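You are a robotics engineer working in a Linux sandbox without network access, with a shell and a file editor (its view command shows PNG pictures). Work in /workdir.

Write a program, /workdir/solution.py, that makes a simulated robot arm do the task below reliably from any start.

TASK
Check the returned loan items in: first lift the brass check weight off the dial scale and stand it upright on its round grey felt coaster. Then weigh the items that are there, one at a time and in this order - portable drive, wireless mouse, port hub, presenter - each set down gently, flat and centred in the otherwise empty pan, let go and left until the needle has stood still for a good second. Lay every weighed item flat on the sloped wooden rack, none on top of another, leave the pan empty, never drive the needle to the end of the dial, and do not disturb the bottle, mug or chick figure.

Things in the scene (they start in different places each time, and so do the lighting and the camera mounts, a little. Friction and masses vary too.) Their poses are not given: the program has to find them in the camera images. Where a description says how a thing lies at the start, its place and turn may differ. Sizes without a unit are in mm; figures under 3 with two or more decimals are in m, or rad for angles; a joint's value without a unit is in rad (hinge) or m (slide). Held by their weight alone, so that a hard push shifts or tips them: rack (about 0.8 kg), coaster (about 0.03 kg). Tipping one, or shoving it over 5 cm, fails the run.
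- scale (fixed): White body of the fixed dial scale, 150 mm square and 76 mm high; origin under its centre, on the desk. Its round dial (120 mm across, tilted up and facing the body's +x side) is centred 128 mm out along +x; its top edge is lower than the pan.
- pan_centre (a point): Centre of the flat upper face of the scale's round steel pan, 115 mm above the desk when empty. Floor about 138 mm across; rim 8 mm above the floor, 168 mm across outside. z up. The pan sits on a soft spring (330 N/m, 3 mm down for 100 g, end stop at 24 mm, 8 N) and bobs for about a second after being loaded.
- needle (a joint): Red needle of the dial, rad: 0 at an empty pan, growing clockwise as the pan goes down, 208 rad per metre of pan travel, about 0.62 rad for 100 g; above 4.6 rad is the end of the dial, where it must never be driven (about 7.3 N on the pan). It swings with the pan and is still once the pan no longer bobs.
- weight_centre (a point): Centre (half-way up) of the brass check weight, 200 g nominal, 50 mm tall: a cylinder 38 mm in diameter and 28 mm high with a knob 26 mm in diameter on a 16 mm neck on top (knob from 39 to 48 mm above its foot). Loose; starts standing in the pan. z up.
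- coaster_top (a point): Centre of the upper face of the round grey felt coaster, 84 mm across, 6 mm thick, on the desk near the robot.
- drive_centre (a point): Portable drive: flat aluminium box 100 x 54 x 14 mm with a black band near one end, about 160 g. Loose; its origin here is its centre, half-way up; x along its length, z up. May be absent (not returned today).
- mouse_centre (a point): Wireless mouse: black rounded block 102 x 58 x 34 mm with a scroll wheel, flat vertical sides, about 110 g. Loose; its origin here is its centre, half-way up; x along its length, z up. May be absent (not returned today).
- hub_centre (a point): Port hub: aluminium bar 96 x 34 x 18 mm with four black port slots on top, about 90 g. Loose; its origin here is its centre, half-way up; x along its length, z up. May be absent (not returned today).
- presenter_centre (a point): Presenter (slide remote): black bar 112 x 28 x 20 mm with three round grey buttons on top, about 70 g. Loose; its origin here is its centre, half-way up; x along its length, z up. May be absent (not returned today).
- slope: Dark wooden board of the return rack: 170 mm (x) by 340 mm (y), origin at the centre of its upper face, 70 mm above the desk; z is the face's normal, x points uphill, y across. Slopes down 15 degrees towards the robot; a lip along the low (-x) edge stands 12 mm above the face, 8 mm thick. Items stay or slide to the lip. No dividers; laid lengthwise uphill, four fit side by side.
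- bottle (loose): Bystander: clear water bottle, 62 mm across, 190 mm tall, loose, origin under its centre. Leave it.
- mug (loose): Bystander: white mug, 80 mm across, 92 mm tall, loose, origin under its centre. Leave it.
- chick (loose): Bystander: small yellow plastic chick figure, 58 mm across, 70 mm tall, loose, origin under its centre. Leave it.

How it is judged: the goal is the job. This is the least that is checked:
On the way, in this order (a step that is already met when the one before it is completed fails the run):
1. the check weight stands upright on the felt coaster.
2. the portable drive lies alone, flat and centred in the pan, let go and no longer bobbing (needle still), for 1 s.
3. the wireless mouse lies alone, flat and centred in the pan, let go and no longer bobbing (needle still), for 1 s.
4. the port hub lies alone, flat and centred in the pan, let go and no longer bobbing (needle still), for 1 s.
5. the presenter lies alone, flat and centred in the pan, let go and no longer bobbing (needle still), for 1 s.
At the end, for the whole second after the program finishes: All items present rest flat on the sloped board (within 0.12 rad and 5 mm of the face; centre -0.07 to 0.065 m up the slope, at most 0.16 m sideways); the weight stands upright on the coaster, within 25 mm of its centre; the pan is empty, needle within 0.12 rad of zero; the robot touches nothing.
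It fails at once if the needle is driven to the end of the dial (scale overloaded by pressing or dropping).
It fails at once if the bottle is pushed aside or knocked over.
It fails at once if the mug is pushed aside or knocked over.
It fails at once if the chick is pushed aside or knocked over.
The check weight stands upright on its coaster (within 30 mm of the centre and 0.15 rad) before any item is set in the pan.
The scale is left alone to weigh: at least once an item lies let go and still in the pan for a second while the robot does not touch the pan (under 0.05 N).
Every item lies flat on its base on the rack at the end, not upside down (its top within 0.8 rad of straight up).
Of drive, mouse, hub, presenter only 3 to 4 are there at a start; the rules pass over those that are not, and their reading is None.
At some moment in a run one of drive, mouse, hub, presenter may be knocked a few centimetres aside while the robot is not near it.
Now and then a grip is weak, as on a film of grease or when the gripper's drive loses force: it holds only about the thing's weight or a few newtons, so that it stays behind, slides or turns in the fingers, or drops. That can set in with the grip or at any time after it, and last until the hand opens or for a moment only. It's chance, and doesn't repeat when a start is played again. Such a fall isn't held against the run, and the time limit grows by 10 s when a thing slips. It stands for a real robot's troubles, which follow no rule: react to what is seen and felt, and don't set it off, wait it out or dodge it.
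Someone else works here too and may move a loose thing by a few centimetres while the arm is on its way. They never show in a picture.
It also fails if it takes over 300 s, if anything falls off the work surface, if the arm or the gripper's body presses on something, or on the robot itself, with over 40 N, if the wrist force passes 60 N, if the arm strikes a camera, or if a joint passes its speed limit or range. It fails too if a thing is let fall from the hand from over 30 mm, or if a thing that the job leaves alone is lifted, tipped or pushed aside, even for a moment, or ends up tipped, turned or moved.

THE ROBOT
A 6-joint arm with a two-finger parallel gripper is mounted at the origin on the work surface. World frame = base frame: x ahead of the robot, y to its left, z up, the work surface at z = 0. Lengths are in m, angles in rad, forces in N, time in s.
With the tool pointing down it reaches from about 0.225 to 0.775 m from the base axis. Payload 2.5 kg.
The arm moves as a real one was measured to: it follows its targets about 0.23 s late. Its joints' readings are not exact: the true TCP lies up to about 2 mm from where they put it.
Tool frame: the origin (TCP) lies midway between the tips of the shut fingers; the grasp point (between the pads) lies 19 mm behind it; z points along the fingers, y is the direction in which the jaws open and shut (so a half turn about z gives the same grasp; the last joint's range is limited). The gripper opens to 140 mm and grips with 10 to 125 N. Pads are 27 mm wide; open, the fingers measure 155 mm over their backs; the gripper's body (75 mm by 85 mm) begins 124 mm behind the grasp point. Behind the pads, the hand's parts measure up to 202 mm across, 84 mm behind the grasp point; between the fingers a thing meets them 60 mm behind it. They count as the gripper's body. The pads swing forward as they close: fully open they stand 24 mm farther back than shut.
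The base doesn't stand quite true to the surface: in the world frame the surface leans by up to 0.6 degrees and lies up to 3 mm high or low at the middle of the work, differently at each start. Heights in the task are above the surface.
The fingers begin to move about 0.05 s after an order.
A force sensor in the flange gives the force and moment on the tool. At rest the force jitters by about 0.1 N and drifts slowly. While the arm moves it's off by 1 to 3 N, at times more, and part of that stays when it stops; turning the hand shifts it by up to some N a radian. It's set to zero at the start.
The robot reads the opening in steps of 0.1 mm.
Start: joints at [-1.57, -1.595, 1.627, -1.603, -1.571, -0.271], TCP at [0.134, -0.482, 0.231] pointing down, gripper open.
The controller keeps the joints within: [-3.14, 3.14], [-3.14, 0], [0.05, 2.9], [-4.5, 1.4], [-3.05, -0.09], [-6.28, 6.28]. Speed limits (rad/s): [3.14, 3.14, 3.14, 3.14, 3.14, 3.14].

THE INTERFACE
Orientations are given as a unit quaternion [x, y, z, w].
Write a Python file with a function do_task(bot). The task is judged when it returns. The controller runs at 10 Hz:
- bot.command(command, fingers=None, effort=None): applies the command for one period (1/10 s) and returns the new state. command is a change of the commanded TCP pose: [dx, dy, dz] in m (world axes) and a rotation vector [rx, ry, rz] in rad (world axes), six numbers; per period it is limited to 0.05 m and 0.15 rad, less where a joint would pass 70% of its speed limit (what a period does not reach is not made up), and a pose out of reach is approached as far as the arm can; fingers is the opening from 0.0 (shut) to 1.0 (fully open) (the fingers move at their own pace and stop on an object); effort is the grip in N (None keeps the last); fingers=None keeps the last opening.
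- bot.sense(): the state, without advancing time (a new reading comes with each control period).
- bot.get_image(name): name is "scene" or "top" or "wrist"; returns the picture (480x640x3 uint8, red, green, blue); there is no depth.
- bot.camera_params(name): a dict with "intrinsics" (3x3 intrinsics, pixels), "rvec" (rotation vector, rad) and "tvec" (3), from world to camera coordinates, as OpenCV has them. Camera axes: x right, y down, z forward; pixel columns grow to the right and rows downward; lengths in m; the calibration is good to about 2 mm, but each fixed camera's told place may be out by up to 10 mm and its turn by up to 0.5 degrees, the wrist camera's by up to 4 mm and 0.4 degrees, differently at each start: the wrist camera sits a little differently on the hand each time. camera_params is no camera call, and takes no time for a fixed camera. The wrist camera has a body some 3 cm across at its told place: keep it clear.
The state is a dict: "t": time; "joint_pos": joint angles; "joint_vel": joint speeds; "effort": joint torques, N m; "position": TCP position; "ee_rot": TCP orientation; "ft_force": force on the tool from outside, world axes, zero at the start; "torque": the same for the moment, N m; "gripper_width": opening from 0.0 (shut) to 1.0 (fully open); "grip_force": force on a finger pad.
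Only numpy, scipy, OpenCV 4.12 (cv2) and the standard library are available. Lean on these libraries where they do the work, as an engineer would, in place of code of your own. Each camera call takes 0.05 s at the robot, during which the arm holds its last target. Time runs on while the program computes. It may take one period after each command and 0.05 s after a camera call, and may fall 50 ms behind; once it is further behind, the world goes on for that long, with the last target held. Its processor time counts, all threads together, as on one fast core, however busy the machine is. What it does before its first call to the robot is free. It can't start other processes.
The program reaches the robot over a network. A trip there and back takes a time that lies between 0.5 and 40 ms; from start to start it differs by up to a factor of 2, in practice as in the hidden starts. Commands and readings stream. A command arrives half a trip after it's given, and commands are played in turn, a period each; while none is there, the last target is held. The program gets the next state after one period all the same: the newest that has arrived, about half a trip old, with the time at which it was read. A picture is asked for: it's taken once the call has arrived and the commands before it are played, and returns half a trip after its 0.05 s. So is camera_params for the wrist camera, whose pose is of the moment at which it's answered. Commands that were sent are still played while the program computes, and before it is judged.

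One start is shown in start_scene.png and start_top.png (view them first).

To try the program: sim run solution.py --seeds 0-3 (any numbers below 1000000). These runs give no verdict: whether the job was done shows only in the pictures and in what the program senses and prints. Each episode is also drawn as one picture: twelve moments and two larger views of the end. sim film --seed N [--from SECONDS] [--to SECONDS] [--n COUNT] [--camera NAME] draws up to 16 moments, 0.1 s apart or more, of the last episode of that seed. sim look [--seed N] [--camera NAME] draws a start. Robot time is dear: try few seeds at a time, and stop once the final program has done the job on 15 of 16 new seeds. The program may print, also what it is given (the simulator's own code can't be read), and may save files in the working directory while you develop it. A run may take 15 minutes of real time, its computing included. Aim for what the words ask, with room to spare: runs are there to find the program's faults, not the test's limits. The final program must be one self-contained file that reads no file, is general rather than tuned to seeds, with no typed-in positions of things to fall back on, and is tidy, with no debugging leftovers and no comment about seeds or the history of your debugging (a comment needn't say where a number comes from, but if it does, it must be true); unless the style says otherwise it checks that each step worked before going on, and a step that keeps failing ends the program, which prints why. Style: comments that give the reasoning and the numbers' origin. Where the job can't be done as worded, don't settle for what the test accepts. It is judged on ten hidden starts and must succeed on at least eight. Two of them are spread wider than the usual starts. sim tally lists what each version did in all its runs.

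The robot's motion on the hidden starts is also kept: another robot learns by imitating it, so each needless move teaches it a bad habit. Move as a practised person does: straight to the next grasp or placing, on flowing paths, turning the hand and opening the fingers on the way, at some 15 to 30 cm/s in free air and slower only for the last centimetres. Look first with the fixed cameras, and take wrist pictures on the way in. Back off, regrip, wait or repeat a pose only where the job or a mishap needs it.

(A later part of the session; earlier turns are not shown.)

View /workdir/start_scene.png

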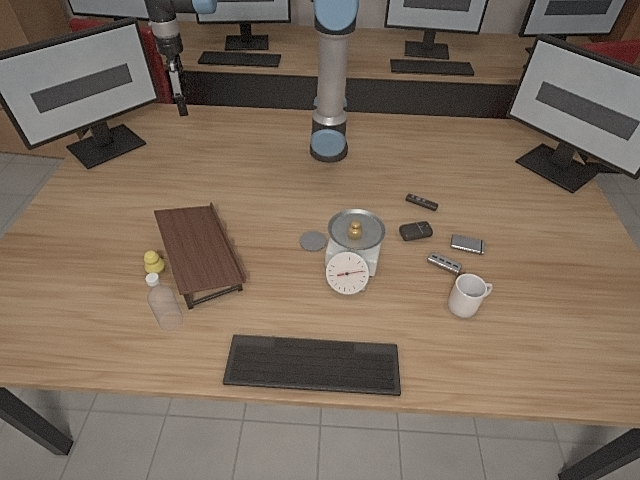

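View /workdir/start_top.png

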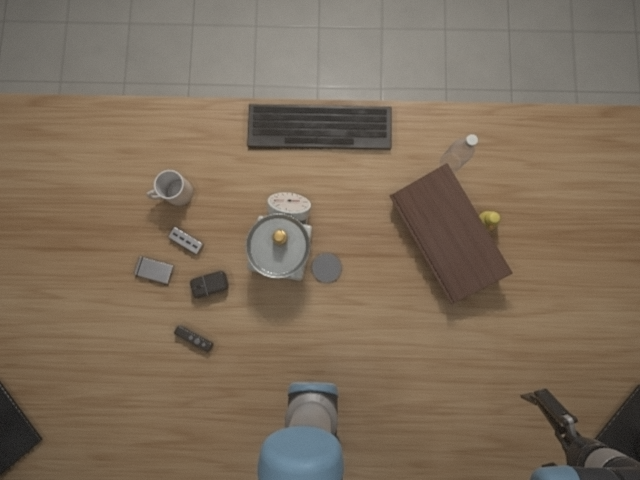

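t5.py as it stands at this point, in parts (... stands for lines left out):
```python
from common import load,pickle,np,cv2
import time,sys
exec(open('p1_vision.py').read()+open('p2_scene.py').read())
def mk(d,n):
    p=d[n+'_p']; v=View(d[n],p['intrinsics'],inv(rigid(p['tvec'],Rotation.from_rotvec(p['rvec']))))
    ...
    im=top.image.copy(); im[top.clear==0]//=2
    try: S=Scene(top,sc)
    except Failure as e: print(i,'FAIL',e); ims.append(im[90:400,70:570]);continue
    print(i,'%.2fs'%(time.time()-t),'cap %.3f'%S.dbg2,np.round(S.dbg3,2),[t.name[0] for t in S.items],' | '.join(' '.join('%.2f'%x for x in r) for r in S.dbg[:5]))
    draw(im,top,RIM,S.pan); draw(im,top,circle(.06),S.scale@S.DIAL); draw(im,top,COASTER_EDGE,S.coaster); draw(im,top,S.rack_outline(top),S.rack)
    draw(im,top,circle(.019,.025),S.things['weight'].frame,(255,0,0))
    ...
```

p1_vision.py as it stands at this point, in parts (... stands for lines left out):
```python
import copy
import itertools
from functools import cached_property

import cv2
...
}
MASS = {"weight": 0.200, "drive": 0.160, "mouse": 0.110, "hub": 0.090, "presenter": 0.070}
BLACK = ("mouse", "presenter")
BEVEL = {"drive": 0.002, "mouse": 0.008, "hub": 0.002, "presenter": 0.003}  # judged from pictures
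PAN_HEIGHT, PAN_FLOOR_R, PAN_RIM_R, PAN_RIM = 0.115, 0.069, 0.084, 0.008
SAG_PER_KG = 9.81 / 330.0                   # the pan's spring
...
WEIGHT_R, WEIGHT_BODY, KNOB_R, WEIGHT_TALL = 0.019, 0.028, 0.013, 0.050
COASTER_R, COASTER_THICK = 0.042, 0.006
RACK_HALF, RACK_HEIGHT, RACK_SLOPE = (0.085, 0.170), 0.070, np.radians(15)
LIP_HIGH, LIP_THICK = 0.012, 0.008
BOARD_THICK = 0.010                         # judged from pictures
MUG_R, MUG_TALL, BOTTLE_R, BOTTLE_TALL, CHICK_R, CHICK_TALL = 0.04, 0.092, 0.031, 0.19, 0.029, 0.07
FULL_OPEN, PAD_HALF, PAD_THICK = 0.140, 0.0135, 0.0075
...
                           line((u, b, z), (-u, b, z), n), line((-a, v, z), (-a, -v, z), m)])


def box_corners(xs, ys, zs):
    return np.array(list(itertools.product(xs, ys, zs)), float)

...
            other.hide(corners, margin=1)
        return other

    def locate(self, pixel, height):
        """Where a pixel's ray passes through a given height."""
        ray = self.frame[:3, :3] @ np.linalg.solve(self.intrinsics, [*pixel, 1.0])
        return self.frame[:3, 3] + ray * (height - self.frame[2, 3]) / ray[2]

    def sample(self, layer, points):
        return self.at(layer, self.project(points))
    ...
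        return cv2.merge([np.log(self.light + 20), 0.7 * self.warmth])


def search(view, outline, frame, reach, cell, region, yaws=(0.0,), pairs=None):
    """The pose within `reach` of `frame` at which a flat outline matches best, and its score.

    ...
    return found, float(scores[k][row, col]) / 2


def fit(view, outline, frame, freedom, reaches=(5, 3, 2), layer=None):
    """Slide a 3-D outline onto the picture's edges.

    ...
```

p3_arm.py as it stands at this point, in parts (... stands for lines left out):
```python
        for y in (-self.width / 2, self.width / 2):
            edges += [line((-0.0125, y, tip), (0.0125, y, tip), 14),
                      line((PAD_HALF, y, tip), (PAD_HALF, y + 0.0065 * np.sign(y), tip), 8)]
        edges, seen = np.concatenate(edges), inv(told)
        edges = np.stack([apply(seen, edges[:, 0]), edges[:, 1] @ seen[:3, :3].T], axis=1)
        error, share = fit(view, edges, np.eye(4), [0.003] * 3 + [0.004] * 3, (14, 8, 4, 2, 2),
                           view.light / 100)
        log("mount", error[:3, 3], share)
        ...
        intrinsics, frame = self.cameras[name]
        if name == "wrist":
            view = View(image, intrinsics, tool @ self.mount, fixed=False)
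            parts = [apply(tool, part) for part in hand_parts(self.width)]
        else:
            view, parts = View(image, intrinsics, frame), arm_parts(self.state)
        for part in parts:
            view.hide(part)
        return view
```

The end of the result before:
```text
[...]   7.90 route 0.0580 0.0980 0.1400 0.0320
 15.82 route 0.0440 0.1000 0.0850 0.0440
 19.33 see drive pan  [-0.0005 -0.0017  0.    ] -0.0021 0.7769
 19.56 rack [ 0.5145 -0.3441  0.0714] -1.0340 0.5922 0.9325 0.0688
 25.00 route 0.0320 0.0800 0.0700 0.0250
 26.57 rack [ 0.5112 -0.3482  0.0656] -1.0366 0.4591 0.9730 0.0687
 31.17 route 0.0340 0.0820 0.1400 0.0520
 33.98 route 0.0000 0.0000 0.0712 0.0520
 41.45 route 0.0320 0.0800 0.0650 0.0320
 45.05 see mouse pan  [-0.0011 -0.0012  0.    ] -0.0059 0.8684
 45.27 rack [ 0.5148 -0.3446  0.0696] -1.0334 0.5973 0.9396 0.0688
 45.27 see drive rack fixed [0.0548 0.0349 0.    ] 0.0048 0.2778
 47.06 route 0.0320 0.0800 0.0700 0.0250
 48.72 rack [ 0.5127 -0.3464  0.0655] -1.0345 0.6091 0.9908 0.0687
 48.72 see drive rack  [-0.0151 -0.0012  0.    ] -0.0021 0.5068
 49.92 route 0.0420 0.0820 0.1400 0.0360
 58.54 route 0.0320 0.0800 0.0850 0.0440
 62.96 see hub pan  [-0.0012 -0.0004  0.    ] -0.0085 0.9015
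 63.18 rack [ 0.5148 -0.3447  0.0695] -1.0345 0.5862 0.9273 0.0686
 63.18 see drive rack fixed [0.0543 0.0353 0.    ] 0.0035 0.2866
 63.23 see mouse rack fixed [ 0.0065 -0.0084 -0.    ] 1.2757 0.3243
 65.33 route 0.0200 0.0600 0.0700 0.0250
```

```bash
cd /workdir; cat > t6.py <<'E'
from rp import *
def log(*a): pass
import rp; rp.log=log
rows=[]
for s,ts in ((3,(20.09,46.93,63.7,85.58)),(5,(17.93,47.44,64.83,86.08)),(6,(19.52,45.73,61.98,84.32))):
    J,b=job(s); S=J.scene; r=[]
    for t in S.things.values(): t.on=None
    for it,t in zip(S.items,ts):
        v=view(J,b,t); T=J.arm.tool
        f=pose(*T[:2,3],T[2,3]+swing(it.size[1])-max(.0045,.28*it.size[2]),yaw_of(T))
        im=v.rectify(v.image,f@pose(z=it.size[2]),240,.0003).copy()
        for x in range(-60,61,10): cv2.line(im,(240+int(x/.3),0),(240+int(x/.3),20 if x else 60),(255,0,0),1)
        L,W,H=it.size; cv2.rectangle(im,(int(240-L/.0006),int(240-W/.0006)),(int(240+L/.0006),int(240+W/.0006)),(0,255,0),1)
        r.append(im[60:420] if 0 else im)
    rows.append(np.hstack(r))
cv2.imwrite('pics/o.png',np.vstack(rows)[...,::-1])
ims=[]
for s,ts in ((3,(67.87,89.73)),(5,(51.11,68.58)),(6,(65.88,88.59))):
    J,b=job(s)
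    for t in ts: ims.append(view(J,b,t).image)
cv2.imwrite('pics/w.png',np.vstack([np.hstack(ims[:3]),np.hstack(ims[3:])])[...,::-1])
E
python3 t6.py
```

View /workdir/pics/o.png

View /workdir/pics/w.png

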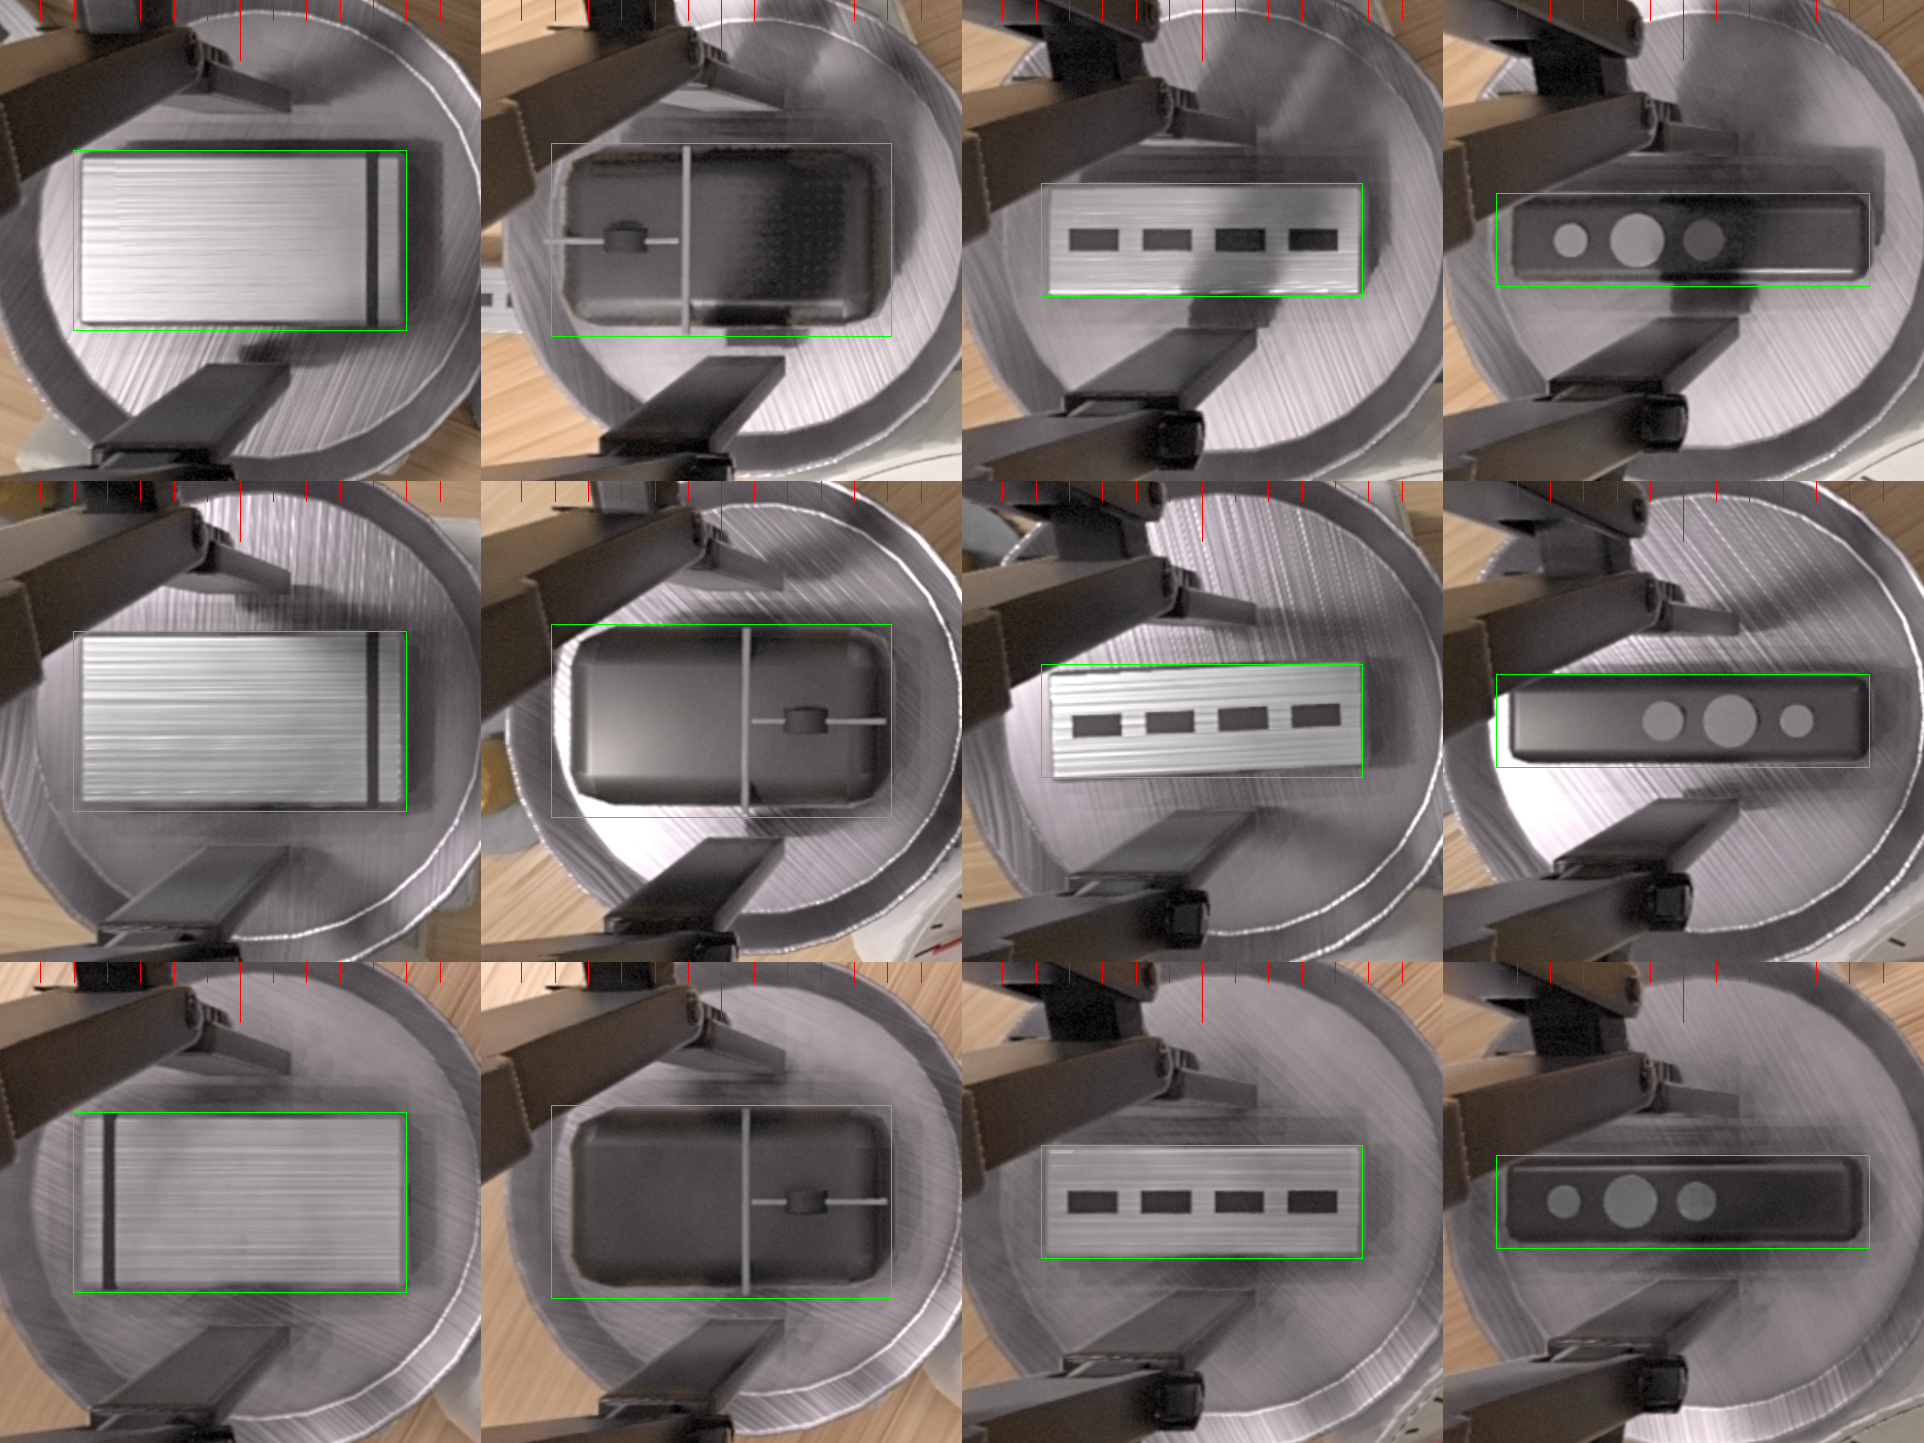

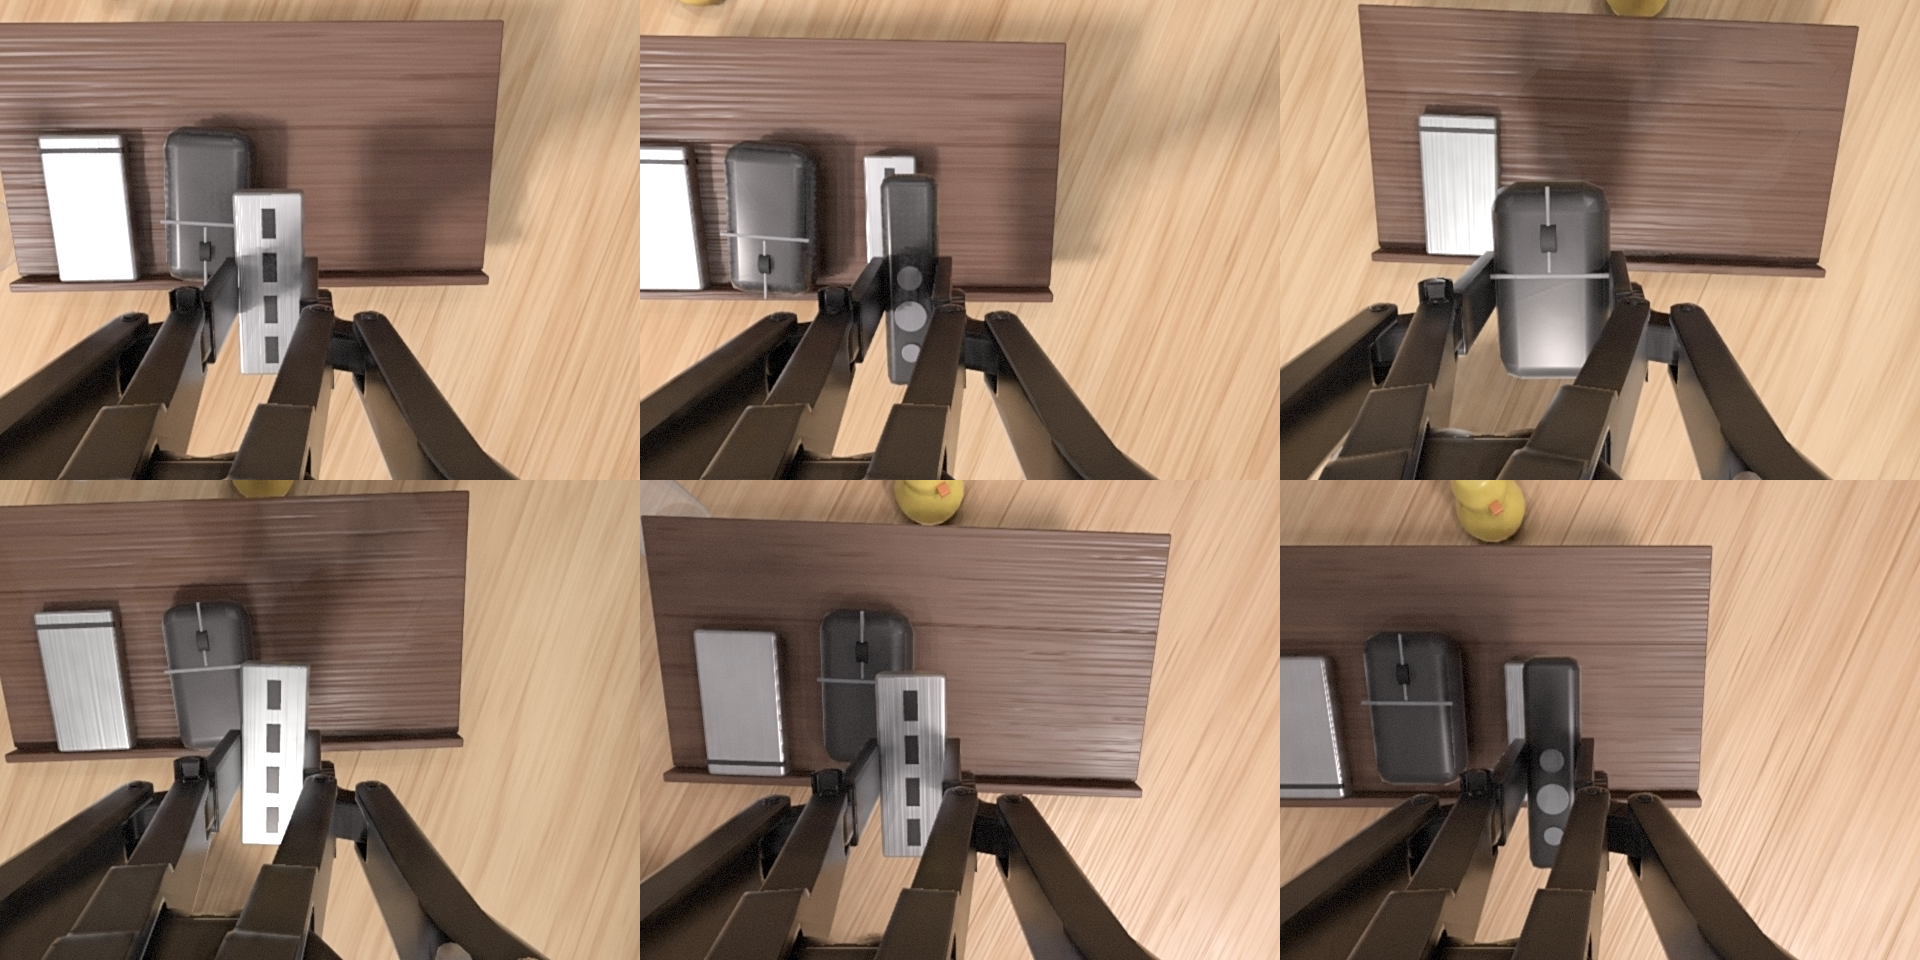

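```bash
cd /workdir; python3 - <<'E'
t=open('p1_vision.py').read()
i=t.index("def search("); j=t.index("def fit(view")
t=t[:i]+'''def search(view, outline, frame, reach, cell, region, yaws=(0.0,), marks=None, pull=0.0):
    """The pose within `reach` of `frame` at which a flat outline matches best, and its score.

    The score, at best 1, is the mean of: the share of the outline that lies on edges; by how much
    the `region` layer is higher just inside it than just outside; and, with `marks` (pairs of
    points), by how much the first of each pair is brighter than the second. Between near-equal
    matches `pull` favours the one nearer to `frame`.
    """
    points, outward = outline[:, 0], outline[:, 1][:, [1, 0, 2]] * (1, -1, 0)
    shifts = int(round(reach / cell))
    cells, size = shifts + int(np.hypot(*points[:, :2].T).max() / cell) + 6, 2 * shifts + 1

    def windows(layer):
        return np.lib.stride_tricks.sliding_window_view(layer, (size, size), axis=(-2, -1))

    def visible(plane):
        return cv2.erode(view.rectify(view.clear, plane, cells, cell), np.ones((3, 3))) > 0

    # Edge energy is taken on a grid twice as fine, so that thin lines count as well as steps.
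    plane = frame @ pose(z=points[:, 2].mean())
    tone = cv2.GaussianBlur(view.rectify(view.tone, plane, 2 * cells, cell / 2), (5, 5), 0.8)
    dx, dy = cv2.Sobel(tone, -1, 1, 0, scale=0.5), cv2.Sobel(tone, -1, 0, 1, scale=0.5)
    xx, xy, yy = (cv2.pyrDown(p[..., 0] + p[..., 1]) for p in (dx * dx, dx * dy, dy * dy))
    angles = np.arange(12, dtype=np.float32)[:, None, None] * np.float32(np.pi / 12)
    c, s, clear = np.cos(angles), np.sin(angles), visible(plane)
    across = np.sqrt(np.abs(c * c * xx + 2 * c * s * xy + s * s * yy))
    # A step of 0.3 counts in full; what is hidden counts as a poor match, not as none.
    edges = windows(np.where(clear, np.minimum(across / 0.3, 1), 0.4))
    contrasts = []
    if region is not None:
        contrasts.append((windows(np.where(clear, view.rectify(region, plane, cells, cell), 0.4)),
                          np.stack([points - 2.5 * cell * outward, points + 3.5 * cell * outward], 1)))
    if marks is not None:
        plane = frame @ pose(z=marks[0, 0, 2])
        bright = view.rectify(view.tone, plane, cells, cell)[..., 0] / 0.35
        contrasts.append((windows(np.where(visible(plane), bright, np.nan)), marks))

    scores = []
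    for yaw in yaws:
        turn = pose(yaw=yaw)[:2, :3].T / cell
        facing = np.rint((np.arctan2(outward[:, 1], outward[:, 0]) + yaw) * 12 / np.pi).astype(int)
        col, row = np.rint(points @ turn).astype(int).T + cells - shifts
        score = edges[facing % 12, row, col].mean(axis=0)
        for layer, pairs in contrasts:
            col, row = np.rint(pairs @ turn).astype(int).T + cells - shifts
            steps = np.clip(layer[row[0], col[0]] - layer[row[1], col[1]], -1, 1)
            score += np.where(steps == steps, steps, 0.2).mean(axis=0)
        scores.append(score / (1 + len(contrasts)))
    away = np.hypot(*np.mgrid[-shifts:shifts + 1, -shifts:shifts + 1]) / max(shifts, 1)
    k, row, col = np.unravel_index(np.argmax(scores - pull * away), np.shape(scores))
    found = frame @ pose((col - shifts) * cell, (row - shifts) * cell, 0, yaws[k])
    return found, float(scores[k][row, col])


'''+t[j:]
t=t.replace('''    def locate(self, pixel, height):
        """Where a pixel's ray passes through a given height."""
        ray = self.frame[:3, :3] @ np.linalg.solve(self.intrinsics, [*pixel, 1.0])
        return self.frame[:3, 3] + ray * (height - self.frame[2, 3]) / ray[2]
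''','''    def onto(self, points, height):
        """Where points seem to lie, if they are taken to be at the given height."""
        eye = self.frame[:3, 3]
        return eye + (points - eye) * (height - eye[2]) / (points[..., 2:] - eye[2])

    def shows(self, points):
        """The share of the points that are in plain view."""
        return self.sample(self.clear, points).mean()
''')
t=t.replace('''def box_corners''','''def carried(frame, outline):
    return np.stack([apply(frame, outline[:, 0]), outline[:, 1] @ frame[:3, :3].T], axis=1)


def cylinder(radius, low, high):
    return np.vstack([circle(radius, z, 12)[:, 0] for z in (low, high)])


def box_corners''')
t=t.replace('''BEVEL = {"drive": 0.002, "mouse": 0.008, "hub": 0.002, "presenter": 0.003}  # judged from pictures''','''BEVEL = {"drive": 0.002, "mouse": 0.008, "hub": 0.002, "presenter": 0.003}  # judged from pictures''')
t=t.replace("LIP_HIGH, LIP_THICK = 0.012, 0.008\n","LIP_HIGH, LIP_THICK = 0.012, 0.008          # the lip stands outside the board's low edge\n")
open('p1_vision.py','w').write(t)

t=open('p3_arm.py').read()
t=t.replace('''        edges, seen = np.concatenate(edges), inv(told)
        edges = np.stack([apply(seen, edges[:, 0]), edges[:, 1] @ seen[:3, :3].T], axis=1)
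''','''        edges = carried(inv(told), np.concatenate(edges))
''').replace('''            parts = [apply(tool, part) for part in hand_parts(self.width)]''','''            parts = [apply(tool, part) for part in hand_parts(self.width)]''')
t=t.replace('''        for part in parts:
            view.hide(part)
        return view''','''        for part in parts:
            view.hide(part)
        return view, tool''')
open('p3_arm.py','w').write(t)
E
cat > p2_scene.py <<'E'


# ---------------------------------------------------------------------------------------------
# What is known about the scene
# ---------------------------------------------------------------------------------------------
RIM = circle(PAN_RIM_R, PAN_RIM, 64)
COASTER_EDGE = circle(COASTER_R, COASTER_THICK - 0.001)
DIAL = pose(DIAL_OUT, 0, DIAL_HEIGHT, 0, -DIAL_TILT)
HALF_TURN = np.arange(-12, 12) * np.pi / 24
FULL_TURN = np.r_[HALF_TURN, HALF_TURN + np.pi]

# Rounded edges make things look a little small, and so too far away. These are the mean errors
# of such heights, and about their scatter, found by touching the surfaces on six starts.
SEEN_LOW = {"pan": (0.0042, 0.0012), "coaster": (0.0038, 0.0025),
            "drive": (0.0070, 0.0028), "hub": (0.0035, 0.0025)}

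# The marks on the items' tops, measured in wrist pictures, as (bright point, dark point) pairs.
MARKS = {
    "drive": [[(0.040 + dx, y), (0.040, y)]
              for y in np.linspace(-0.021, 0.021, 5) for dx in (-0.007, 0.005)],
    "mouse": [[(0.009, y), (0.009 + dx, y)]
              for y in (-0.020, -0.013, -0.006, 0.006, 0.013, 0.020) for dx in (-0.005, 0.005)],
    "hub": [[(x + dx, y), (x + dx, 0)] for x in (-0.033, -0.011, 0.011, 0.033)
            for dx, y in ((-0.004, 0.009), (0.004, -0.009), (-0.004, -0.009), (0.004, 0.009))],
    "presenter": [[(x, 0), (x + dx, y)] for x, dx in ((0.034, 0.007), (0.014, 0.01), (0.014, -0.01),
                                                     (-0.006, -0.008), (0.034, -0.008))
                  for y in (-0.007, 0.007)],
}


class Thing:
    """The check weight or an item. Its frame has z up from what it rests on, x along its length."""

    def __init__(self, name, frame, on):
        self.name, self.frame = name, frame
        self.on = on            # "desk", "pan", "coaster", "rack", "hand", or None if lost
        self.rest = "base"      # after a fall it may lie on its "side" or its "top" instead
        self.fell = False       # so that which face is up has yet to be seen
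        self.grams = None

    @property
    def size(self):
        """Length, width and height as it lies."""
        if self.name == "weight":
            across = 2 * WEIGHT_R
            return (across, across, WEIGHT_TALL) if self.rest == "base" else (WEIGHT_TALL, across, across)
        length, width, height = ITEMS[self.name]
        return (length, height, width) if self.rest == "side" else (length, width, height)

    def lying(self, rest):
        other = copy.copy(self)
        other.rest = rest
        return other

    def pieces(self):
        """Corners of its convex pieces. A weight on its side has its knob towards +x."""
        length, width, height = self.size
        if self.name != "weight":
            return [box_corners((-length / 2, length / 2), (-width / 2, width / 2), (0, height))]
        body = np.eye(4) if self.rest == "base" else pose(-length / 2, 0, WEIGHT_R, 0, -np.pi / 2)
        return [apply(body, cylinder(WEIGHT_R, 0, WEIGHT_BODY)),
                apply(body, cylinder(0.008, WEIGHT_BODY, 0.039)),
                apply(body, cylinder(KNOB_R, 0.039, WEIGHT_TALL - 0.001))]

    def corners(self):
        return np.vstack(self.pieces())

    def outline(self, counts=(8, 4), inset=0.001):
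        """An item's edge as seen from above: the bevel puts it about 1 mm in."""
        (length, width, height), bevel = self.size, BEVEL[self.name]
        return rectangle(length - 2 * inset, width - 2 * inset, height - bevel, 1.5 * bevel, counts)

    def marks(self):
        if self.rest != "base" or self.fell:
            return None
        pairs = np.array(MARKS[self.name])
        return np.dstack([pairs, np.full(pairs.shape[:2], self.size[2])])


class Desk:
    """The surface's height in the world frame: a plane, refined by each height that is measured."""

    def __init__(self):
        # Standard deviations a little inside the task's bounds of 3 mm and 0.6 degrees.
        self.information = np.diag(1 / np.array([0.0025, 0.007, 0.007]) ** 2)
        self.evidence = np.zeros(3)

    @staticmethod
    def terms(frame):
        return np.array([1.0, frame[0, 3] - np.mean(REACH), frame[1, 3]])

    def learn(self, frame, height, error, over=None):
        """Take in the height at `frame`, or by how much it exceeds that at `over`."""
        terms = self.terms(frame) - (0 if over is None else self.terms(over))
        self.information += np.outer(terms, terms) / error ** 2
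        self.evidence += terms * height / error ** 2

    def height(self, frame):
        return self.terms(frame) @ np.linalg.solve(self.information, self.evidence)

    def under(self, frame):
        return pose(*frame[:2, 3], self.height(frame), yaw_of(frame))


class Scene:
    """Poses of everything on the desk, and the ways of finding them in pictures."""

    # Maps of the whole work area are centred ahead of the base, and take in all the arm reaches.
    AREA, AREA_CELLS, CELL = pose(0.45), 185, 0.004

    def __init__(self, top, front):
        self.desk = Desk()
        self.things, self.bystanders, self.handle = {}, {}, []
        self.rack = self.coaster = None
        self.find_scale(top, front)
        front = front.moved(self.shift["scene"])
        self.find_rack(top)
        self.find_mug(top, front)
        self.find_coaster(top)
        self.find_items(top, front)
        self.find_bottle_and_chick(top, front)

    @property
    def items(self):
        return [self.things[name] for name in ITEMS if name in self.things]

    def solids(self, but=()):
        """Convex corner sets of what is known to be on the desk, to mask it in a picture."""
        out = {"body": apply(self.scale, box_corners((-0.075, 0.075), (-0.075, 0.075), (0, 0.076))),
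               "pan": apply(self.pan, cylinder(PAN_RIM_R, -0.01, PAN_RIM)),
               "dial": apply(self.scale @ DIAL, cylinder(DIAL_R, -0.04, 0))}
        if self.rack is not None:
            plan = box_corners(*[(-half, half) for half in RACK_HALF], (0,))
            out["rack"] = np.vstack([apply(self.rack, plan), apply(self.desk.under(self.rack), plan)])
        if self.coaster is not None:
            out["coaster"] = apply(self.coaster, cylinder(COASTER_R, 0, COASTER_THICK))
        for name, (frame, radius, tall) in self.bystanders.items():
            out[name] = apply(frame, cylinder(radius, 0, tall))
        for thing in self.things.values():
            if thing.on:
                out[thing.name] = apply(thing.frame, thing.corners())
        if "pan" in but:
            but = (*but, "body", "dial")
        return [corners for name, corners in out.items() if name not in but]

    def area_map(self, view, layer, height):
        """A layer over the work area, blank where hidden, behind the base or far out of reach."""
        plane, cells = self.AREA @ pose(z=height), self.AREA_CELLS
        steps = np.arange(-cells, cells + 1) * self.CELL
        x, y = np.meshgrid(steps + plane[0, 3], steps)
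        near = (np.hypot(x, y) < REACH[1] + 0.25) & (x > 0.05)
        return view.rectify(layer * view.clear, plane, cells, self.CELL) * near, plane

    def blobs(self, view, layer, radius, count, height=0.0):
        """Poses of the places where a layer stands out as a patch of about this radius."""
        image, plane = self.area_map(view, layer, height)
        filled = disc_mean(image, radius, self.CELL) - 0.7 * disc_mean(image, 0.085, self.CELL)
        found = []
        while len(found) < count and (not found or filled.max() > 0.08):
            found.append(peak_of(filled, plane, self.CELL)[0])
            row, col = np.unravel_index(filled.argmax(), filled.shape)
            cv2.circle(filled, (int(col), int(row)), int(0.045 / self.CELL), -1.0, -1)
        return found

    # ---- the first survey, with the fixed cameras -------------------------------------------

    def find_scale(self, top, front):
        """The pan is the large light grey disc with brass in it; the dial gives the heading."""
        pale, plane = self.area_map(top, top.grey * np.minimum(top.light / top.wood[0], 0.7), 0.11)
        brass = disc_mean(self.area_map(top, top.yellow, 0.11)[0], 0.05, self.CELL) > 0.02
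        guess, _ = peak_of(disc_mean(pale, 0.075, self.CELL) + 0.3 * brass, plane, self.CELL)
        seen = []
        for view, reach in ((top, 0.07), (front, 0.046)):
            guess, score = search(view, RIM, guess, reach, 0.002, view.grey)
            if score < 0.35:
                raise Failure("the scale's pan is not to be seen")
            seen.append(fit(view, RIM, guess, (0.005, 0.005, 0, 0, 0, 0), (3, 2))[0])
        # Each fixed camera is out by up to 2 cm on the desk: the pan ties them together.
        self.shift = {"top": np.eye(4), "scene": seen[0] @ inv(seen[1])}
        self.pan = pose(*seen[0][:2, 3], PAN_HEIGHT)

        foot, edge = pose(*seen[1][:2, 3]), circle(DIAL_R)
        tries = [search(front, edge, foot @ pose(yaw=yaw) @ DIAL, 0.012, 0.002, front.grey)
                 for yaw in np.arange(-1.0, 1.01, 0.1)]
        centre = max(tries, key=lambda found: found[1])[0]
        centre, _ = fit(front, edge, centre, (0.005, 0.005, 0, 0, 0, 0), (3, 2))
        heading = np.arctan2(*(centre[:2, 3] - foot[:2, 3])[::-1])
        self.scale = pose(*self.pan[:2, 3], 0, heading)
        # The dial is only ever read in this camera, so it is kept as a map onto its pixels.
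        face = pose(*centre[:3, 3], heading, -DIAL_TILT)
        self.dial_to_pixels = front.intrinsics @ (front.to_camera @ face)[:3, [0, 1, 3]]
        self.needle_zero = 0.0
        angle = self.needle(front.image)
        if angle is None:
            raise Failure("the scale's needle is not to be seen")
        self.things["weight"] = Thing("weight", self.pan @ pose(z=-angle / NEEDLE_PER_M), "pan")
        if not self.see_weight(top):
            raise Failure("the check weight is not to be seen in the pan")

    def find_rack(self, top):
        view = top.without(self.solids())
        red, plane = self.area_map(view, view.not_desk * (1 - view.grey), RACK_HEIGHT)
        guess, _ = peak_of(disc_mean(red, 0.08, self.CELL), plane, self.CELL)
        plan = rectangle(2 * RACK_HALF[0], 2 * RACK_HALF[1], counts=(8, 12))
        guess, _ = search(view, plan, guess, 0.12, 0.005, view.not_desk, FULL_TURN / 2)
        # The board slopes down towards the robot, so uphill points away from the base.
        yaw = yaw_of(guess) + np.pi * (guess[:2, 0] @ guess[:2, 3] < 0)
        self.rack = pose(*guess[:3, 3], yaw, RACK_SLOPE)
        if not self.see_rack(top, ignore=0):
            raise Failure("the rack is not to be seen")

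    def find_mug(self, top, front):
        """A ring of the mug's size at the mug's height in both pictures at once."""
        views, rim, best = [v.without(self.solids()) for v in (top, front)], circle(MUG_R - 0.001), (0,)
        for guess in self.blobs(views[0], top.grey, 0.035, 8, MUG_TALL):
            frame, first = search(views[0], rim, guess, 0.04, 0.002, top.grey)
            _, second = search(views[1], rim, frame, 0.014, 0.002, front.grey)
            best = max(best, (first + second, frame), key=lambda found: found[0])
        if best[0] < 0.8:
            raise Failure("the mug is not to be seen")
        mug = pose(*best[1][:2, 3])
        self.bystanders["mug"] = (mug, MUG_R, MUG_TALL)
        # The handle (to 77 mm out and 78 mm up, by the pictures) is taken to be wherever it
        # could be: in each direction in which the top camera does not see bare desk.
        spots = circle(0.060, 0.068, 24)[:, 0]
        self.handle = spots[top.sample(top.not_desk, apply(mug, spots)) > 0.25, :2]

    def find_coaster(self, top):
        view = top.without(self.solids())
        tries = [search(view, COASTER_EDGE, guess, 0.024, 0.002, view.grey)
                 for guess in self.blobs(view, view.grey, 0.035, 10)]
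        guess, score = max(tries, key=lambda found: found[1])
        if score < 0.55:
            raise Failure("the coaster is not to be seen")
        self.coaster, _ = fit(view, COASTER_EDGE, guess, (0.004, 0.004, 0, 0, 0, 0), (3, 2))

    def find_items(self, top, front):
        """Score each kind of item at each blob, then share the blobs out among the kinds."""
        top, front = top.without(self.solids()), front.without(self.solids())
        kinds = [Thing(name, None, "desk") for name in ITEMS]
        tries = [[self.match_item(kind, top, front, guess) for kind in kinds]
                 for guess in self.blobs(top, top.not_desk, 0.02, 14)
                 if REACH[0] - 0.05 < np.hypot(*guess[:2, 3]) < REACH[1] + 0.05]
        spots, taken = [], []       # a long item gives two blobs: keep the better
        for found in sorted(tries, key=lambda found: -max(score for _, score in found)):
            centre = max(found, key=lambda match: match[1])[0]
            if all(apart(centre, other) > 0.03 for other in taken):
                spots.append(found)
                taken.append(centre)
        scores = np.array([[score for _, score in found] for found in spots]).reshape(-1, len(kinds))
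        log("survey", scores.round(2).tolist())
        least = 0.75                # true matches scored over 0.85, other blobs under 0.68
        for spot, k in zip(*optimize.linear_sum_assignment(-np.maximum(scores, least))):
            if scores[spot, k] > least:
                kinds[k].frame = spots[spot][k][0]
                self.things[kinds[k].name] = kinds[k]
        if len(self.items) < 3:
            raise Failure(f"only {len(self.items)} items are to be seen, and at least 3 are there")

    @staticmethod
    def match_item(kind, top, front, guess):
        frame, score = search(top, kind.outline(inset=0), guess, 0.04, 0.0025, top.not_desk, HALF_TURN)
        frame, _ = fit(top, kind.outline((16, 8)), frame, (0.004, 0.004, 0, 0, 0, 0.1), (3, 2))
        # Drive and mouse are alike in outline, as are hub and presenter, but one of each pair
        # is black. Glare can whiten it in one picture, hardly in both.
        length, width, height = kind.size
        face = rectangle(0.8 * length, 0.6 * width, height)[:, 0]
        around = rectangle(length + 0.04, width + 0.04)[:, 0]
        other, seen = search(front, kind.outline(), frame, 0.015, 0.0025, front.not_desk)
        shade = min(np.median(view.sample(view.light, apply(at, face)))
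                    / np.percentile(view.sample(view.light, apply(at, around)), 60)
                    for view, at in [(top, frame)] + [(front, other)] * (seen > 0.45))
        pale = np.clip((shade - 0.66) / 0.1, -1, 1)
        return frame, score + 0.1 * (-pale if kind.name in BLACK else pale)

    def find_bottle_and_chick(self, top, front):
        top, front = (view.without(self.solids(but=("rack",))) for view in (top, front))
        yellow, plane = self.area_map(top, top.yellow, CHICK_TALL / 2)
        chick, share = peak_of(disc_mean(yellow, 0.02, self.CELL), plane, self.CELL)
        if share > 0.3:     # else it is hidden behind something taller, which is kept clear of
            self.bystanders["chick"] = (pose(*chick[:2, 3]), CHICK_R + 0.005, CHICK_TALL)
        # The bottle is clear, but its white cap shows at the same place in both pictures.
        caps = []
        for view in (top, front):
            white = view.grey * np.clip(view.light / view.wood[0] - 0.5, 0, 0.7)
            image, plane = self.area_map(view, white, BOTTLE_TALL)
            caps.append(disc_mean(image, 0.012, self.CELL) - disc_mean(image, 0.032, self.CELL))
        both = np.maximum(caps[0], 0) * (0.05 + np.maximum(cv2.dilate(caps[1], np.ones((9, 9))), 0))
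        cap, strength = peak_of(both, plane, self.CELL)
        log("cap", strength)
        if strength < 0.01:
            raise Failure("the bottle is not to be seen")
        self.bystanders["bottle"] = (pose(*cap[:2, 3]), BOTTLE_R + 0.005, BOTTLE_TALL)

    # ---- keeping it up to date ---------------------------------------------------------------

    def learn_height(self, name, frame, height):
        bias, error = SEEN_LOW[name]
        log("height", name, height + bias, self.desk.height(frame))
        if abs(height + bias - self.desk.height(frame)) < 0.008:
            self.learn_desk(frame, height + bias, error)

    def learn_desk(self, *measurement, **over):
        """Refine the desk's plane, and move up or down with it all that stands on it."""
        before = copy.deepcopy(self.desk)
        self.desk.learn(*measurement, **over)
        for frame in [self.pan, self.scale, self.rack, self.coaster] + [
                thing.frame for thing in self.things.values() if thing.on != "hand"]:
            frame[2, 3] += self.desk.height(frame) - before.height(frame)

    def see_pan(self, view, sunk):
        """Measure the pan, `sunk` m down, from close by, and with it the fixed cameras' error."""
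        guess, score = search(view, RIM, self.pan @ pose(z=-sunk), 0.03, 0.002, view.not_desk)
        # Highlights on the rim shift its bright edges; the step in colour stays put.
        found, share = fit(view, RIM, guess, (0.005, 0.005, 0.005, 0, 0, 0), (6, 4, 4), view.warmth)
        log("pan", found[:3, 3], score, share)
        if score < 0.35 or share < 0.3:
            return False
        error = found[:2, 3] - self.pan[:2, 3]
        for frame in [self.pan, self.scale, self.rack, self.coaster, *self.shift.values(),
                      *(thing.frame for thing in self.things.values()),
                      *(frame for frame, _, _ in self.bystanders.values())]:
            frame[:2, 3] += error
        self.learn_height("pan", found, found[2, 3] + sunk - PAN_HEIGHT)
        return True

    def see_coaster(self, view):
        view = view.without(self.solids(but=("coaster",)))
        guess, score = search(view, COASTER_EDGE, self.coaster, 0.06, 0.002, view.grey, pull=0.05)
        found, share = fit(view, COASTER_EDGE, guess, (0.004, 0.004, 0.004, 0, 0, 0), (5, 4, 4),
                           view.warmth)
        log("coaster", found[:3, 3], score, share)
        if score < 0.5 or share < 0.6:
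            return False
        if not view.fixed and view.shows(apply(found, COASTER_EDGE[:, 0])) > 0.8:
            self.learn_height("coaster", found, found[2, 3])
        self.coaster = self.desk.under(guess)
        return True

    def rack_outline(self, view):
        """The board's silhouette: a side that faces the camera shows its lower edge."""
        (a, b), eye = RACK_HALF, apply(inv(self.rack), view.frame[:3, 3])
        lip = -a - LIP_THICK
        low, high, left, right = (-BOARD_THICK * facing for facing in
                                  (eye[0] < lip, eye[0] > a, eye[1] > b, eye[1] < -b))
        low = low or LIP_HIGH
        return np.concatenate([line((-a, -b, right), (a, -b, right), 20),
                               line((a, -b, high), (a, b, high), 30),
                               line((a, b, left), (-a, b, left), 20),
                               line((lip, b, low), (lip, -b, low), 30)])

    def see_rack(self, view, ignore=0.015):
        """Update the rack's pose. A fixed camera is not believed on shifts under `ignore`."""
        view = view.without(self.solids(but=("rack",)))
        # The rack shifts and turns on the desk, so it is sought and fitted in a level frame.
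        level = pose(*self.rack[:3, 3], yaw_of(self.rack))
        tilt = inv(level) @ self.rack
        outline = carried(tilt, self.rack_outline(view))
        flat = outline[::2].copy()
        flat[:, 0] = apply(inv(level), view.onto(apply(level, flat[:, 0]), level[2, 3]))
        guess, score = search(view, flat, level, 0.052, 0.004, view.not_desk,
                              np.arange(-6, 7) * 0.03, pull=0.03)
        found, share = fit(view, outline, guess, (0.005, 0.005, 0, 0, 0, 0.03), (6, 3, 2))
        log("rack", "fixed" * view.fixed, (inv(level) @ found)[:2, 3], yaw_of(inv(level) @ found), score, share)
        if score < 0.42 or share < 0.55:
            return False
        if not view.fixed or apart(found, level) >= ignore:
            self.rack = found @ tilt
            for item in self.items:
                if item.on == "rack":
                    item.frame = found @ inv(level) @ item.frame
        return True

    def resting(self, frame, on):
        """The pose of something that lies under or over `frame` on the desk, rack, pan or coaster."""
        if on == "rack":
            slope = self.rack[:3, 2]
            sunk = (frame[:3, 3] - self.rack[:3, 3]) @ slope / slope[2]
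            local = inv(self.rack) @ pose(z=-sunk) @ frame
            return self.rack @ pose(*local[:2, 3], 0, yaw_of(local))
        above = {"desk": 0.0, "coaster": COASTER_THICK, "pan": PAN_HEIGHT - 0.003}[on]
        return self.desk.under(frame) @ pose(z=above)

    def support_at(self, frame):
        if apart(frame, self.pan) < PAN_FLOOR_R:
            return "pan"
        if (np.abs((inv(self.rack) @ self.resting(frame, "rack"))[:2, 3]) < RACK_HALF).all():
            return "rack"
        return "coaster" if apart(frame, self.coaster) < COASTER_R else "desk"

    def seek_weight(self, view, weight, frame, reach):
        """Best pose near `frame` for the weight as it lies, and how well it covers the brass."""
        cell, height = 0.0015, frame[2, 3] + weight.size[2] / 2
        plane, cells = pose(*frame[:2, 3], height), int((reach + 0.04) / cell)
        view = view.without(self.solids(but=set(self.things) | {"pan", "rack", "coaster"}))
        clear = view.rectify(view.clear, plane, cells, cell) > 0
        brass = (view.rectify(view.yellow, plane, cells, cell) > 0.3) & clear
        brass = cv2.morphologyEx(brass.astype(np.uint8), cv2.MORPH_CLOSE, np.ones((5, 5)))
        count, labels, stats, centres = cv2.connectedComponentsWithStats(brass)
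        if count < 2:
            return frame, 0.0
        k = 1 + stats[1:, cv2.CC_STAT_AREA].argmax()
        brass, best = labels == k, (frame, 0.0)
        for yaw in FULL_TURN[::2] if weight.rest == "side" else (yaw_of(frame),):
            at = pose(*(frame[:2, 3] + (centres[k] - cells) * cell), frame[2, 3], yaw)
            for _ in range(2):      # draw it, move it so that the centres agree, draw it again
                drawn = np.zeros(brass.shape, np.uint8)
                for piece in weight.pieces():
                    corners = (view.onto(apply(at, piece), height) - plane[:3, 3])[:, :2] / cell + cells
                    cv2.fillConvexPoly(drawn, cv2.convexHull(np.rint(corners).astype(np.int32)), 1)
                drawn = (drawn > 0) & clear
                if drawn.any():
                    at[:2, 3] += (centres[k] - np.argwhere(drawn).mean(axis=0)[::-1]) * cell
            best = max(best, (at, (drawn & brass).sum() / (drawn | brass).sum()), key=lambda m: m[1])
        return best

    def see_weight(self, view):
        """Update the weight's pose, and see whether it stands or lies."""
        weight = self.things["weight"]
        rests = (weight.rest,) if view.fixed else ("base", "side")
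        tries = [(*self.seek_weight(view, weight.lying(rest), weight.frame, 0.06), rest) for rest in rests]
        log("weight", "fixed" * view.fixed, [(round(t[1], 2), t[2]) for t in tries], (tries[0][0] - weight.frame)[:2, 3])
        # The two look alike from some sides, so a change must show clearly.
        frame, score, rest = max(tries, key=lambda m: m[1] + (0.03 if weight.fell else 0.12)
                                 * (m[2] == weight.rest))
        if score < (0.2 if view.fixed else 0.4):
            return False
        weight.frame, weight.rest = frame, rest
        return True

    def seek_item(self, view, item, frame, on, reach):
        """Best pose and score for an item lying near `frame` on the desk, the rack or the pan."""
        view = view.without(self.solids(but=(item.name, on)))
        marks = None if on == "desk" else item.marks()      # on the desk, colour is enough
        if on == "pan":
            # Colour tells nothing on steel, but the black items are darker.
            steel = np.median(view.sample(view.tone, apply(self.pan, circle(0.06)[:, 0]))[:, 0])
            region = 0.4 + (steel - view.tone[..., 0]) / 0.5 if item.name in BLACK else None
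        elif on == "rack":
            red = view.rgb[0] - view.rgb[1]
            board = view.sample(red, apply(self.rack, line((0.06, -0.15, 0), (0.06, 0.15, 0), 30)[:, 0]))
            region = np.clip(1.5 - 1.8 * red / max(np.percentile(board, 70), 12), 0, 1)
        else:
            region = view.not_desk
        if view.fixed and item.name == "mouse":
            marks = None                                    # its lines are too fine from afar
        guess, score = search(view, item.outline(), frame, reach, 0.0025 if view.fixed else 0.002,
                              region, HALF_TURN if marks is None else FULL_TURN, marks, pull=0.05)
        found, _ = fit(view, item.outline((16, 8)), guess, (0.003, 0.003, 0, 0, 0, 0.06),
                       (3, 2) if view.fixed else (5, 3, 3))
        return found, score

    def see_item(self, view, item, reach=0.06):
        """Update an item's pose, if it shows well enough near its last place."""
        if view.shows(apply(item.frame, item.outline()[:, 0])) < 0.4:
            return False
        on = "desk" if item.on == "coaster" else item.on
        found, score = self.seek_item(view, item, item.frame, on, min(reach, 0.04 if on == "pan" else 1))
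        turned = wrap(yaw_of(found) - yaw_of(item.frame), np.pi)
        log("see", item.name, item.on, "fixed" * view.fixed, (inv(item.frame) @ found)[:2, 3], turned, score)
        if score < (0.6 if on == "desk" else 0.5):
            return False
        # A fixed camera is too far out itself to be believed on small changes.
        if not view.fixed or apart(found, item.frame) > 0.015 or abs(turned) > 0.2:
            item.frame = found
        return True

    def see_face(self, view, item):
        """After a fall: is it the top, with its marks, that is up?"""
        upright = item.lying("base")
        upright.fell = item.fell = False
        if item.rest != "side":
            scores = [search(view, item.outline(), item.frame, 0.005, 0.001, None, (0, np.pi), marks)[1]
                      for marks in (upright.marks(), None)]
            contrast = 2 * scores[0] - scores[1]
            log("face", item.name, contrast)
            item.rest = "base" if contrast > 0.3 else "top"

    def measure_height(self, view, item):
        """An aluminium item's size in the picture tells its distance; black ones have no crisp edge."""
        if item.on == "desk" and item.name in SEEN_LOW and item.rest == "base" and not item.fell:
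            found, share = fit(view, item.outline((20, 16), inset=0), item.frame,
                               (0.004, 0.004, 0.005, 0, 0, 0.1), (5, 4, 4), view.warmth)
            if share > 0.8:
                self.learn_height(item.name, found, found[2, 3])

    def seek_lost(self, view, thing, in_pan):
        """Look for a fallen thing, on each face: (score, pose, support, face) of the best match."""
        weight, places = thing.name == "weight", []
        if in_pan:
            places = [(self.resting(self.pan, "pan"), "pan", 0.05)]
        elif not view.fixed:
            places = [(self.resting(thing.frame, on), on, 0.1) for on in ("desk", "rack")]
        else:
            bare = view.without(self.solids())
            spots = self.blobs(bare, view.yellow if weight else view.not_desk, 0.015, 8)
            places = [(self.desk.under(spot), "desk", 0.04) for spot in spots
                      if np.hypot(*spot[:2, 3]) < REACH[1] + 0.03]
            places += [(self.rack @ pose(0, y), "rack", 0.08) for y in (-0.08, 0.08)]
        best = (0.0, None, None, None)
        for (frame, on, reach), rest in itertools.product(places, ("base", "side")):
            if weight:
                found, score = self.seek_weight(view, thing.lying(rest), frame, reach)
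                score += 0.2
            else:
                found, score = self.seek_item(view, thing.lying(rest), frame, on, reach)
            actual = self.support_at(found)
            log("lost", thing.name, "fixed" * view.fixed, on, actual, rest, found[:3, 3], score)
            if actual == on or (actual, on) == ("coaster", "desk"):
                score += 0.04 * (rest == "base")    # much the likelier
                best = max(best, (score, self.resting(found, actual), actual, rest), key=lambda m: m[0])
        return best

    def needle(self, image):
        """The needle's angle in a scene picture, or None if it does not show."""
        cell, cells = 0.001, 50
        grid = np.array([[cell, 0, -cells * cell], [0, cell, -cells * cell], [0, 0, 1]])
        face = cv2.warpPerspective(image, self.dial_to_pixels @ grid, (2 * cells + 1,) * 2,
                                   flags=cv2.INTER_LINEAR | cv2.WARP_INVERSE_MAP).astype(np.float32)
        y, x = np.mgrid[-cells:cells + 1, -cells:cells + 1] * cell
        up, right, radius = -x, y, np.hypot(x, y)       # as seen by someone facing the dial
        inner = radius < 0.042                          # the marks lie farther out
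        # Darker than the paper round it, which takes out shadows, and tinged red.
        paper = cv2.morphologyEx(face[..., 1], cv2.MORPH_CLOSE, np.ones((15, 15))) + 1
        red = face[..., 0] - face[..., 1]
        red -= np.median(red[inner])
        ink = np.clip(0.85 - face[..., 1] / paper, 0, None) * np.clip(red / 4, 0, 1) * inner
        if red[inner].max() < 6 or ink.sum() < 8:
            return None
        # The line through tail and tip does not depend on knowing the hub's place exactly.
        spread = np.cov([up[inner], right[inner]], aweights=ink[inner])
        angle = 0.5 * np.arctan2(2 * spread[0, 1], spread[0, 0] - spread[1, 1])
        along = up * np.cos(angle) + right * np.sin(angle)
        angle += np.pi * ((ink * along)[radius > 0.03].sum() < 0)   # only the tip reaches so far
        return (angle - self.needle_zero + 0.8) % (2 * np.pi) - 0.8

    # ---- room to move ------------------------------------------------------------------------

    def obstacles(self, but=()):
        """Rounded upright prisms: x, y, yaw, half length, half width, radius, top, top's slope."""
        def prism(frame, a, b, radius, top, slope=0.0):
            return [*frame[:2, 3], yaw_of(frame), a, b, radius, frame[2, 3] + top, slope]

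        a, b = RACK_HALF
        rows = {
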